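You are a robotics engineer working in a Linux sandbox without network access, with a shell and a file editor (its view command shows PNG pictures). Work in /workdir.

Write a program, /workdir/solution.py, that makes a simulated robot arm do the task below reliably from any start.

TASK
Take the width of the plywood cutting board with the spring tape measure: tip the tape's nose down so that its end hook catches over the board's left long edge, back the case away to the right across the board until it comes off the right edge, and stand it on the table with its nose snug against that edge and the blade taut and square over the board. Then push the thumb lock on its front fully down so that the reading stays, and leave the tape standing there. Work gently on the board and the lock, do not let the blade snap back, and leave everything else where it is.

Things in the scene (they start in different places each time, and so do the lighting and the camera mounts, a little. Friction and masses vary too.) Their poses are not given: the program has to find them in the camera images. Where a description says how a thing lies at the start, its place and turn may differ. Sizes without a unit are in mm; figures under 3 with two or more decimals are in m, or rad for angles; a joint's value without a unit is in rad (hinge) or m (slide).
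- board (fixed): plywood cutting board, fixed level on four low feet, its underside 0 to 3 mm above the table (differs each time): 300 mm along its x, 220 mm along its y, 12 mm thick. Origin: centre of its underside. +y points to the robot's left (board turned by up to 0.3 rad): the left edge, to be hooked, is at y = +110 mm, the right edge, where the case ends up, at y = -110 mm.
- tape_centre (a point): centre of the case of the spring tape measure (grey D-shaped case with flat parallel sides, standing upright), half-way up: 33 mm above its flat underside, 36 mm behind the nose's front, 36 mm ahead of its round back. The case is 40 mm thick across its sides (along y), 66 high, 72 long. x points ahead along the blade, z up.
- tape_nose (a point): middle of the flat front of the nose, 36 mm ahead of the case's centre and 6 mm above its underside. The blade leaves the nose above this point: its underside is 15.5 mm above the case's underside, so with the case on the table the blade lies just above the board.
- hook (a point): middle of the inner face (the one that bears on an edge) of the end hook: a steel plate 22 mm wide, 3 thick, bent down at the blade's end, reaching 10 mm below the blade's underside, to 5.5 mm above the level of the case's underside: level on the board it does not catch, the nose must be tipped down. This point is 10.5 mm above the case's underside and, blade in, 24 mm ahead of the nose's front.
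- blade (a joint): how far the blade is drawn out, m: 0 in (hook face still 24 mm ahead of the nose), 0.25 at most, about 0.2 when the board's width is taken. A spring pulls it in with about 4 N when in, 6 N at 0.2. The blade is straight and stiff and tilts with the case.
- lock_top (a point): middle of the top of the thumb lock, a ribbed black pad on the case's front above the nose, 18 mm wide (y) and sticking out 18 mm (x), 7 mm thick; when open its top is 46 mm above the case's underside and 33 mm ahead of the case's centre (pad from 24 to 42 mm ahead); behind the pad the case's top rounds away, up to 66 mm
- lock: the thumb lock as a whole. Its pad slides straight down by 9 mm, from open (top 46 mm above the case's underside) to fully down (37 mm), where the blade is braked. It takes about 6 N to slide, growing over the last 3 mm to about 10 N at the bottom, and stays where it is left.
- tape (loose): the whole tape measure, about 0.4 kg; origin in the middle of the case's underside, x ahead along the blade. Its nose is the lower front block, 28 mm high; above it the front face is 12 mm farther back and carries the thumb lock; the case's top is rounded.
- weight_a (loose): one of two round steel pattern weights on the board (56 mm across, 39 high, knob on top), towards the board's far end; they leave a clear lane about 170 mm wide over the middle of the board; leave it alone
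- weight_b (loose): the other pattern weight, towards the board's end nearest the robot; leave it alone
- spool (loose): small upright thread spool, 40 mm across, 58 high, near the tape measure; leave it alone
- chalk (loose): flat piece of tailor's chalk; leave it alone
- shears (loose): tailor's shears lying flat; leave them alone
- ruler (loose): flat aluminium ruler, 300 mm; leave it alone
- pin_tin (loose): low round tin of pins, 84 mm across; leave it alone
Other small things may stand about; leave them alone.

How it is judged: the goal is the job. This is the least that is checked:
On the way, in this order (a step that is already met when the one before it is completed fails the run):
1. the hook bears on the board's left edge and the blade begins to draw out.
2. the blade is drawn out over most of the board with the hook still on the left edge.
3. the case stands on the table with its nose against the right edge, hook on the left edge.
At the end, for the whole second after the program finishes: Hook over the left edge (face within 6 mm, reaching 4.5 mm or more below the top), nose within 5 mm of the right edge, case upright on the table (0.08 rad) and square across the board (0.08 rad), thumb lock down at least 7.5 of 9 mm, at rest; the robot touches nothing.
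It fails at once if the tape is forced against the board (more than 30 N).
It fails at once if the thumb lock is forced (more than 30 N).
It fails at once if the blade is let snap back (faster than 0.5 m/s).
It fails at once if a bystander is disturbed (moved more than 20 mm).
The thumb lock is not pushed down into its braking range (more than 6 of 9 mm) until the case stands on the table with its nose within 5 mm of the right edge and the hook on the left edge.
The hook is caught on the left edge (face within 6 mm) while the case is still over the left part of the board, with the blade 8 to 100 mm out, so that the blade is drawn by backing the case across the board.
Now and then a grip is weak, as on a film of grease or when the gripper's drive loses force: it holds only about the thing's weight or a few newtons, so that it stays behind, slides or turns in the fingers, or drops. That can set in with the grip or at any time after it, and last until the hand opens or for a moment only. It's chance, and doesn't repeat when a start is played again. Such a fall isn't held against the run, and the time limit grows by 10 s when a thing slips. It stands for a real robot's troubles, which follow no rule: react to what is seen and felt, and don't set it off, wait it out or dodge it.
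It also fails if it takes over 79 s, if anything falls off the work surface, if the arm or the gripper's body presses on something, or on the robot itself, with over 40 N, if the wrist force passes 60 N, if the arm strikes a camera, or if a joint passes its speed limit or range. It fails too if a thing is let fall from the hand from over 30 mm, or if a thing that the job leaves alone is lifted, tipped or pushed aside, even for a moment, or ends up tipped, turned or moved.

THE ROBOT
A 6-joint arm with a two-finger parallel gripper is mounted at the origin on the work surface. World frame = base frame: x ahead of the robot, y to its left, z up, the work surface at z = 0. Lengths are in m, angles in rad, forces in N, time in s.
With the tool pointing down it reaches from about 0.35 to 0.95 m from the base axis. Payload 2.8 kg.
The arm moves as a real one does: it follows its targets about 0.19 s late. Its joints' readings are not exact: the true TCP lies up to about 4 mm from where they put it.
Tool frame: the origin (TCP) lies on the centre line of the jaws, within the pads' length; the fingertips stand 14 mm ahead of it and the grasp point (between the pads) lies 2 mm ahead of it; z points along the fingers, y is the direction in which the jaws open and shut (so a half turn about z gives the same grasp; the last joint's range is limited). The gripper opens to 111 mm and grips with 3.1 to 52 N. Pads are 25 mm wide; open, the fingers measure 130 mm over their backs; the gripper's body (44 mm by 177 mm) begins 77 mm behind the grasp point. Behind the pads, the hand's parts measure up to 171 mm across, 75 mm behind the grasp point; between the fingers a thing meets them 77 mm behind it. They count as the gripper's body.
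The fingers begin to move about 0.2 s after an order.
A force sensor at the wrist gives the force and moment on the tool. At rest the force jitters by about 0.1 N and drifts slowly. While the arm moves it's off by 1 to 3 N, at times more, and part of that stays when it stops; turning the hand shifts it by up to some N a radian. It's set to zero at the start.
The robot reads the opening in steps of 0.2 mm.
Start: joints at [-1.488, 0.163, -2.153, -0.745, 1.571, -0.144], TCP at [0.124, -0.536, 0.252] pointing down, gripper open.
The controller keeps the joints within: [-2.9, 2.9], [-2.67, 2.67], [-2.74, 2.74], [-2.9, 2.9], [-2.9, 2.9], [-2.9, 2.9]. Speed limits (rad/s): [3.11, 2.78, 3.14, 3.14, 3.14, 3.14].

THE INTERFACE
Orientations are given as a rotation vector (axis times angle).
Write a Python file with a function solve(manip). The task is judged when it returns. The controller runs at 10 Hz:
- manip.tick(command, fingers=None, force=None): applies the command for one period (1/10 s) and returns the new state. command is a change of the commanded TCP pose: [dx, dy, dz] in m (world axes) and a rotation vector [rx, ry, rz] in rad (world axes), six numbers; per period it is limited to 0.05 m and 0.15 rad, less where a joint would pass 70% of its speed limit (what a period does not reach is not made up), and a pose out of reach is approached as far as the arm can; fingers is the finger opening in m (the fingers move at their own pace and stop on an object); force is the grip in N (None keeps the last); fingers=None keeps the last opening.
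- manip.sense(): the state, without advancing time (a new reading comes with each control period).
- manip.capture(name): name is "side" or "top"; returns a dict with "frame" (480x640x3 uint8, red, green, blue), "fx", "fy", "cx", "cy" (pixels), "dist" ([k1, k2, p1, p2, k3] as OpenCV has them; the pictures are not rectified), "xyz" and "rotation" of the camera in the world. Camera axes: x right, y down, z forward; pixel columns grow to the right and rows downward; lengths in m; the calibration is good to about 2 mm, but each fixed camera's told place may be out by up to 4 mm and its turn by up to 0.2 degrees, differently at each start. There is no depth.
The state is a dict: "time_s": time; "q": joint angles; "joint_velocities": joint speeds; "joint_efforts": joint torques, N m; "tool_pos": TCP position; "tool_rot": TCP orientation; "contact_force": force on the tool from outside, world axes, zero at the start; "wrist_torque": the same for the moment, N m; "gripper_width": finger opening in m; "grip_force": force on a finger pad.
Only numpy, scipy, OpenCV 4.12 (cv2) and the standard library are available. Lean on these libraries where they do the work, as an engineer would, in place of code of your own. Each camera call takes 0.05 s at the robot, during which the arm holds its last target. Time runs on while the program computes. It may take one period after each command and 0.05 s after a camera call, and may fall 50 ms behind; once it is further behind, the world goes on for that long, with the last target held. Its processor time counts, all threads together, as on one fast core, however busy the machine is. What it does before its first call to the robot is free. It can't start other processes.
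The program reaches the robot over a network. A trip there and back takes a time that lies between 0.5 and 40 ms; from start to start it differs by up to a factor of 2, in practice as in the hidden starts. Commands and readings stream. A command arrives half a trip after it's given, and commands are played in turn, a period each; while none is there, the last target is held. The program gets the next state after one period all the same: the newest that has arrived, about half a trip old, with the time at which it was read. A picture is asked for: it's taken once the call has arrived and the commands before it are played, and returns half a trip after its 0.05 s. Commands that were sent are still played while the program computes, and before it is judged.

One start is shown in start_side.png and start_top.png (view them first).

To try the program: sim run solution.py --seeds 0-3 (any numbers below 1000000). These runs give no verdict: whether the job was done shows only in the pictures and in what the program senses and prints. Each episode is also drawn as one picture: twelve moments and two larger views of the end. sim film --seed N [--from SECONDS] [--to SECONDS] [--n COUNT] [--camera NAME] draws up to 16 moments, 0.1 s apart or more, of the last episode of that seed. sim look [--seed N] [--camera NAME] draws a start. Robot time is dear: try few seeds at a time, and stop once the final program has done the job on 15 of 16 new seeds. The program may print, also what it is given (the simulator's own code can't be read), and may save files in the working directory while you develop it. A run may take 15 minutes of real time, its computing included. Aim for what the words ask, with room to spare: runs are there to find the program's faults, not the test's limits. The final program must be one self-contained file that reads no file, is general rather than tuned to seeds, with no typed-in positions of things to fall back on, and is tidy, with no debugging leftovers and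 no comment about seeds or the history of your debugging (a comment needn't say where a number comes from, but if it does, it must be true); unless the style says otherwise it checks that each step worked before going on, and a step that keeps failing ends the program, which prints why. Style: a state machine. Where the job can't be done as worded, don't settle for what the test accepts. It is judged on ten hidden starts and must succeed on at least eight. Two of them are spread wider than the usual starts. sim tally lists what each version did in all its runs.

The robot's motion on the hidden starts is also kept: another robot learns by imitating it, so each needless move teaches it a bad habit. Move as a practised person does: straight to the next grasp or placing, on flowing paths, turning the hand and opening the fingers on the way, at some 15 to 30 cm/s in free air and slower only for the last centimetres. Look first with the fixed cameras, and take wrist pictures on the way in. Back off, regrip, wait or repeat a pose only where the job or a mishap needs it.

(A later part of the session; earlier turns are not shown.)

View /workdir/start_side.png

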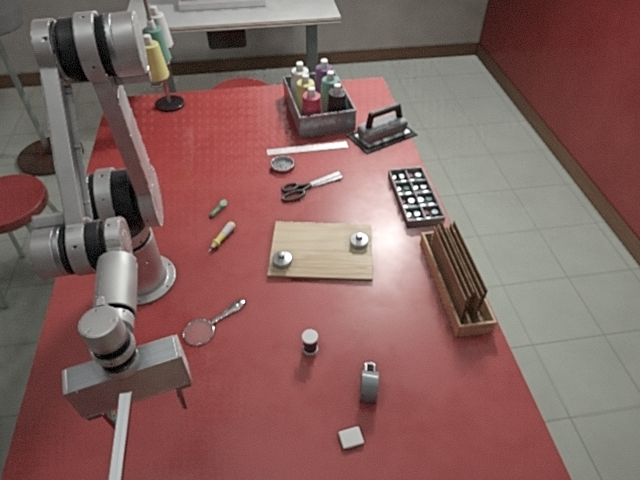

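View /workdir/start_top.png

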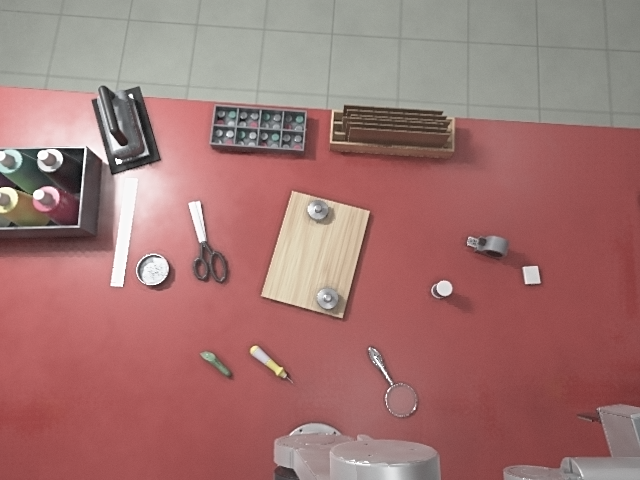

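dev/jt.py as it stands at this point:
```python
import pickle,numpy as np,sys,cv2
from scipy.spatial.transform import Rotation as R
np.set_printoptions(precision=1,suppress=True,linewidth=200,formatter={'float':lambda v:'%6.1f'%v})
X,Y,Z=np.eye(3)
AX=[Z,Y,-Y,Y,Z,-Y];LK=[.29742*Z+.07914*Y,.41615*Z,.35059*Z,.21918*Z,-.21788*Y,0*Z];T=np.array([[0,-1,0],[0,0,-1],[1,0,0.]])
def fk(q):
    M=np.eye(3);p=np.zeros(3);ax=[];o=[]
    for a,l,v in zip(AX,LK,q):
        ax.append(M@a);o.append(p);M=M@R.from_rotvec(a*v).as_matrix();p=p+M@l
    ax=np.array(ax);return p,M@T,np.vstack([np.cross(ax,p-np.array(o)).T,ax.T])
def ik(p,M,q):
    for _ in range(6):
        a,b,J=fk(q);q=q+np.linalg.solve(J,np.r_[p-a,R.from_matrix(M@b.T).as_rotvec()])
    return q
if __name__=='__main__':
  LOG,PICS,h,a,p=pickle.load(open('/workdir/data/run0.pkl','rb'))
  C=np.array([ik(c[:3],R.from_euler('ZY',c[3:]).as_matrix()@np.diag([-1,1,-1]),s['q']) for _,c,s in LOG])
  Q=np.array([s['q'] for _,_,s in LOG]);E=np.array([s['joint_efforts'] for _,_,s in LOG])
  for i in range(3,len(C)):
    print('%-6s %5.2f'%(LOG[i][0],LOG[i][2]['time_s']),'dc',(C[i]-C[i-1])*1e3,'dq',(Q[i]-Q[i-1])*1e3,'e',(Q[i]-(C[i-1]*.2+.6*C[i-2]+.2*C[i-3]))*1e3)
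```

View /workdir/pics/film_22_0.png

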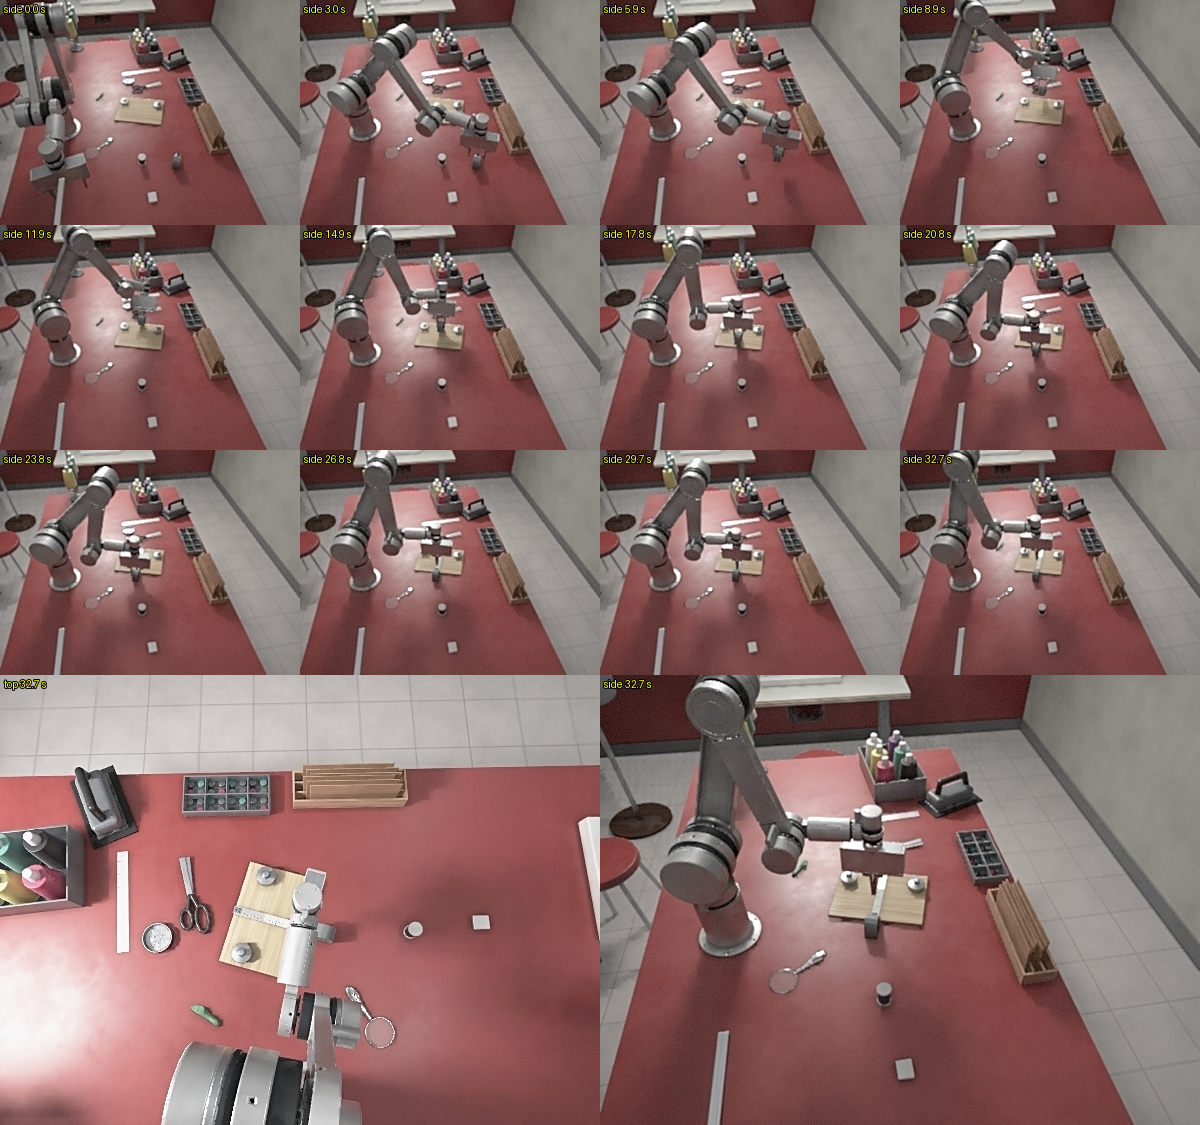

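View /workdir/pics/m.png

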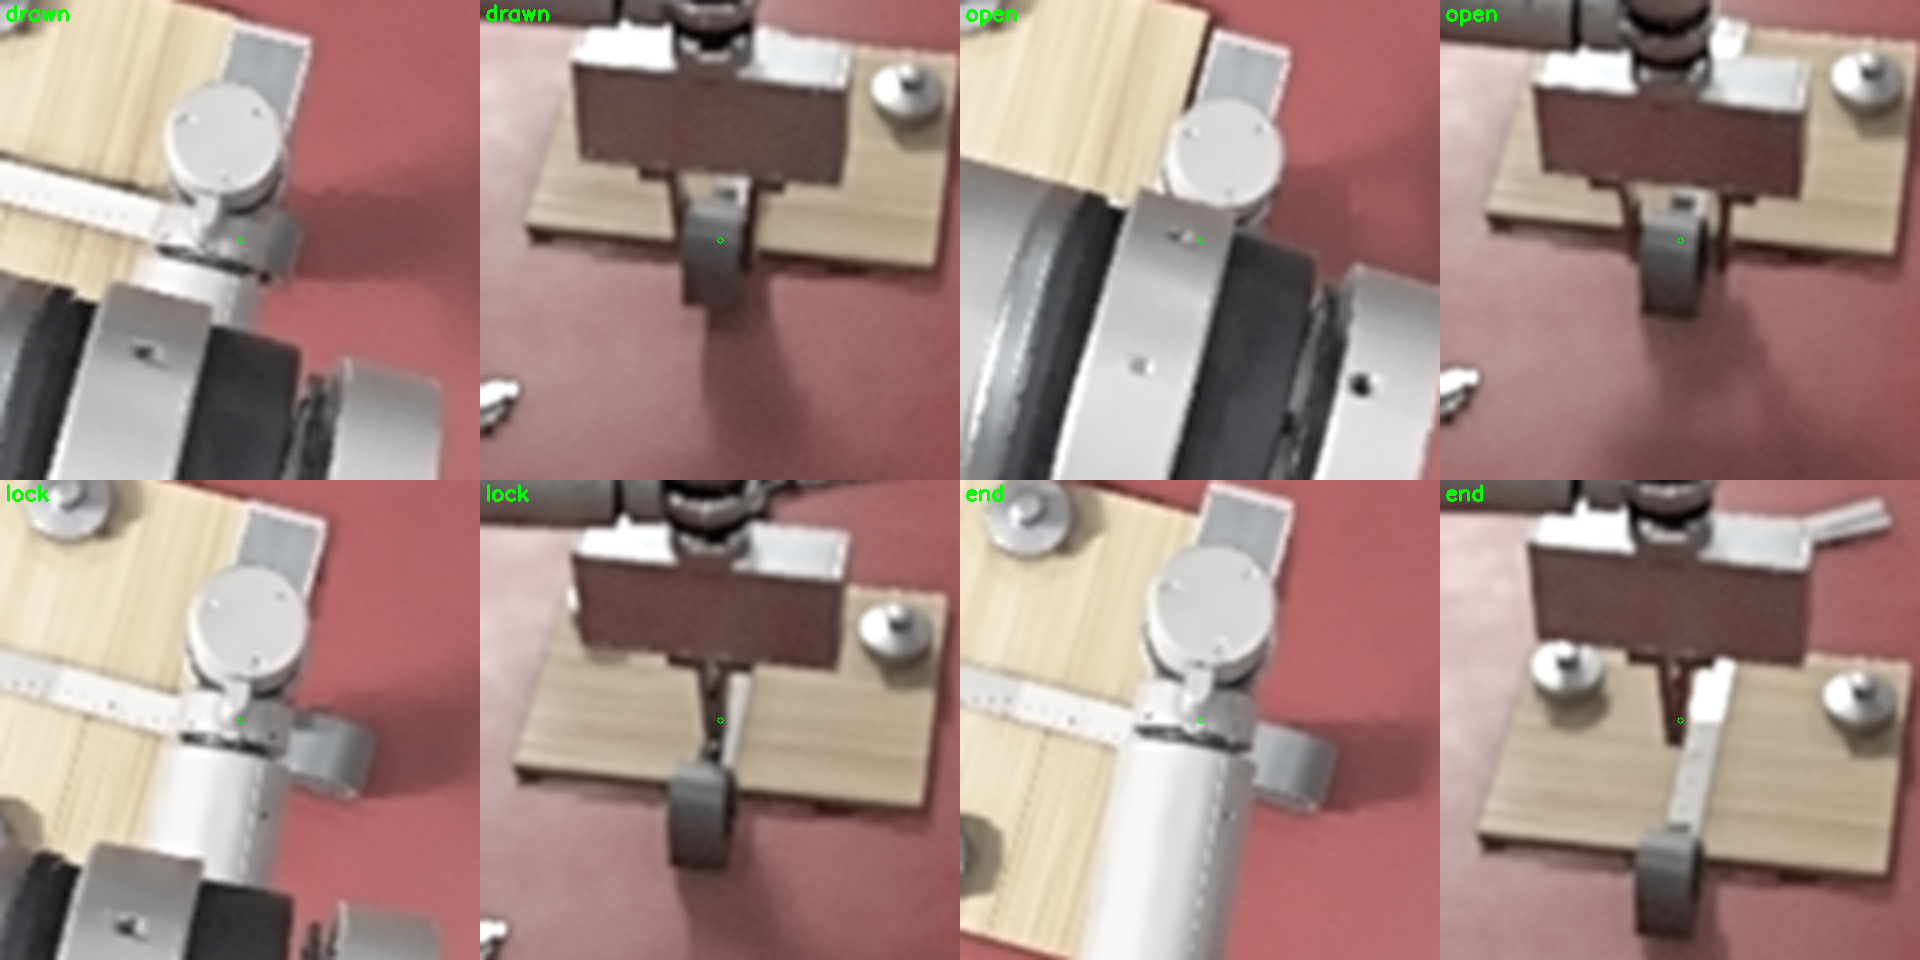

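```bash
cd /workdir/dev; cat > ms.py <<'E'
from jt import *
from scipy.ndimage import convolve1d
np.set_printoptions(formatter={'float':lambda v:'%5.1f'%v})
F=np.diag([-1.,1,-1]);GZ=.033
W=np.array([5.2,5.3,5,5,1,2])*1e-3
def ax(y,p): return R.from_euler('ZY',[y,p]).as_matrix()
def tilt(L,dz): return np.arcsin(dz/np.hypot(L,.0055))+np.arctan2(.0055,L)
def run(b,frozen,gain,prof,ff=0):
    yaw=b[2]+np.pi/2;h=np.array([np.cos(yaw),np.sin(yaw),0]);edge=np.r_[b[:2],0]+h*.11
    at=lambda s,zh,L,th:np.r_[edge+h*s+[0,0,zh]+ax(yaw,th)@[-(0.036+L),0,GZ-.0055],yaw,th]
    th=tilt(.024,.012);zh=.006
    rate,vmax,v0,bump=prof
    wps=[(at(.02,.03,.024,th),.05),(at(.012,zh,.024,th),.04),(at(0,zh,.024,th),.02)]
    for L in np.linspace(.028,.228,40): wps.append((at(0,zh,L,tilt(L,np.interp(L,[.024,.05,.2],[.012,.012+bump,.014]))),min(vmax,v0+(L-.024)*.5)))
    P=np.array([at(-.02,.07,.024,th)]+[w for w,_ in wps]);d=np.diff(P,axis=0)
    T=np.r_[0,np.cumsum(np.maximum(np.linalg.norm(d[:,:3],axis=1)/[v for _,v in wps],np.linalg.norm(d[:,3:],axis=1)/rate))]
    tt=np.arange(-2,T[-1]/.1+5)*.1;Q=np.array([np.interp(tt,T,c) for c in P.T]).T
    w=np.hanning(7)[1:-1];Q=convolve1d(Q,w/w.sum(),axis=0,mode='nearest')
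    q=ik(Q[0,:3],ax(*Q[0,3:])@F,np.array([0.2,.3,-1.8,-.3,1.2,1.5]));u=q.copy();y=q.copy();I=0*q;ref=Q[0].copy();prev=Q[0];trim=0;out=[]
    for t,c in zip(tt,Q):
        # one tick later the arm has answered the previous command
        dy=.5*(u-y);y=y+dy
        m=y+I;q=np.clip(q,m-W,m+W)
        if abs(dy).max()<.03 and not(frozen and t>T[3]+.2): I=I+.4*(y-q)
        ref=ref+.5*(prev-ref);prev=c
        u=ik(c[:3]+[0,0,trim],ax(*c[3:])@F,u)
        p,M,_=fk(q);M=M@F
        def hk(p,M):
            o=p+M@[.036,0,-GZ];t=o+M@[0,0,.0055];L=(edge-t)@h/(M[:,0]@h);return (t+M[:,0]*max(L,.024))[2],o[2]
        a,n=hk(p,M);e=a-hk(ref[:3],ax(*ref[3:]))[0]
        trim-=gain*e
        if t>T[2]+.3: out.append((a,n))
    o=np.array(out)*1e3
    return o[:,0].max(),o[:,0].min(),o[:,1].min(),T[-1]-T[3]
Bs=[np.array([x,y,a]) for x in(.46,.62) for y in(-.08,.05,.16) for a in(-.3,0,.3)]
for prof in [(.17,.06,.02,.002),(.3,.07,.02,.002),(.3,.07,.02,.008),(.25,.05,.02,.004),(.4,.09,.03,.004)]:
  for g in(0,.3,.5,.7):
    s=''
    for fr in(0,1):
        r=np.array([run(b,fr,g,prof) for b in Bs]);s+=' | hook max %.1f (mean %.1f) min %.1f nose min %.1f'%(r[:,0].max(),r[:,0].mean(),r[:,1].min(),r[:,2].min())
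    print(prof,g,'T %.1f'%r[0,3],s)
E
time python3 ms.py
```

```text
(0.17, 0.06, 0.02, 0.002) 0 T 5.6  | hook max 10.3 (mean 8.0) min 1.2 nose min 13.3 | hook max 9.4 (mean 7.5) min -1.4 nose min 11.7
(0.17, 0.06, 0.02, 0.002) 0.3 T 5.6  | hook max 12.2 (mean 8.7) min 0.3 nose min 12.5 | hook max 10.9 (mean 8.7) min -0.6 nose min 12.2
(0.17, 0.06, 0.02, 0.002) 0.5 T 5.6  | hook max 14.6 (mean 12.1) min -2.4 nose min 11.3 | hook max 10.9 (mean 9.3) min -0.1 nose min 12.5
(0.17, 0.06, 0.02, 0.002) 0.7 T 5.6  | hook max 19.4 (mean 15.6) min -9.0 nose min 5.4 | hook max 13.6 (mean 11.5) min -1.1 nose min 11.7
(0.3, 0.07, 0.02, 0.002) 0 T 4.9  | hook max 9.2 (mean 7.9) min 1.0 nose min 13.3 | hook max 9.5 (mean 7.5) min -1.3 nose min 11.8
(0.3, 0.07, 0.02, 0.002) 0.3 T 4.9  | hook max 11.0 (mean 8.6) min 0.4 nose min 12.5 | hook max 11.1 (mean 8.6) min -1.1 nose min 11.6
(0.3, 0.07, 0.02, 0.002) 0.5 T 4.9  | hook max 14.5 (mean 11.6) min -2.0 nose min 12.1 | hook max 11.1 (mean 9.4) min -0.8 nose min 11.8
(0.3, 0.07, 0.02, 0.002) 0.7 T 4.9  | hook max 18.4 (mean 15.1) min -8.1 nose min 6.2 | hook max 13.5 (mean 11.2) min -0.4 nose min 11.7
(0.3, 0.07, 0.02, 0.008) 0 T 4.7  | hook max 11.7 (mean 8.8) min 1.1 nose min 13.3 | hook max 9.3 (mean 7.5) min -1.2 nose min 13.2
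(0.3, 0.07, 0.02, 0.008) 0.3 T 4.7  | hook max 11.1 (mean 9.3) min 0.3 nose min 12.5 | hook max 11.3 (mean 9.8) min -1.2 nose min 12.5
(0.3, 0.07, 0.02, 0.008) 0.5 T 4.7  | hook max 14.5 (mean 11.4) min -0.4 nose min 12.9 | hook max 10.9 (mean 9.6) min -0.9 nose min 12.9
(0.3, 0.07, 0.02, 0.008) 0.7 T 4.7  | hook max 18.6 (mean 15.0) min -7.8 nose min 7.7 | hook max 13.2 (mean 11.2) min -0.4 nose min 11.7
(0.25, 0.05, 0.02, 0.004) 0 T 5.6  | hook max 11.2 (mean 8.2) min 0.9 nose min 13.3 | hook max 9.4 (mean 7.5) min -1.3 nose min 12.2
(0.25, 0.05, 0.02, 0.004) 0.3 T 5.6  | hook max 11.2 (mean 8.8) min 0.4 nose min 12.5 | hook max 10.8 (mean 8.9) min -1.2 nose min 12.0
(0.25, 0.05, 0.02, 0.004) 0.5 T 5.6  | hook max 14.9 (mean 11.6) min -1.6 nose min 12.8 | hook max 11.0 (mean 9.5) min -0.9 nose min 12.0
(0.25, 0.05, 0.02, 0.004) 0.7 T 5.6  | hook max 18.3 (mean 15.2) min -7.3 nose min 8.2 | hook max 13.2 (mean 11.5) min -0.4 nose min 11.7
(0.4, 0.09, 0.03, 0.004) 0 T 3.8  | hook max 9.3 (mean 7.9) min 0.8 nose min 13.4 | hook max 9.3 (mean 7.5) min -1.2 nose min 12.3
(0.4, 0.09, 0.03, 0.004) 0.3 T 3.8  | hook max 11.2 (mean 8.5) min -0.0 nose min 12.6 | hook max 11.1 (mean 8.8) min -1.5 nose min 11.8
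(0.4, 0.09, 0.03, 0.004) 0.5 T 3.8  | hook max 13.2 (mean 10.6) min -0.8 nose min 12.1 | hook max 11.3 (mean 9.6) min -0.8 nose min 12.2
(0.4, 0.09, 0.03, 0.004) 0.7 T 3.8  | hook max 17.9 (mean 13.8) min -7.5 nose min 8.1 | hook max 13.0 (mean 10.8) min -0.5 nose min 11.6

real	0m48.547s
user	0m49.010s
sys	0m0.068s
```

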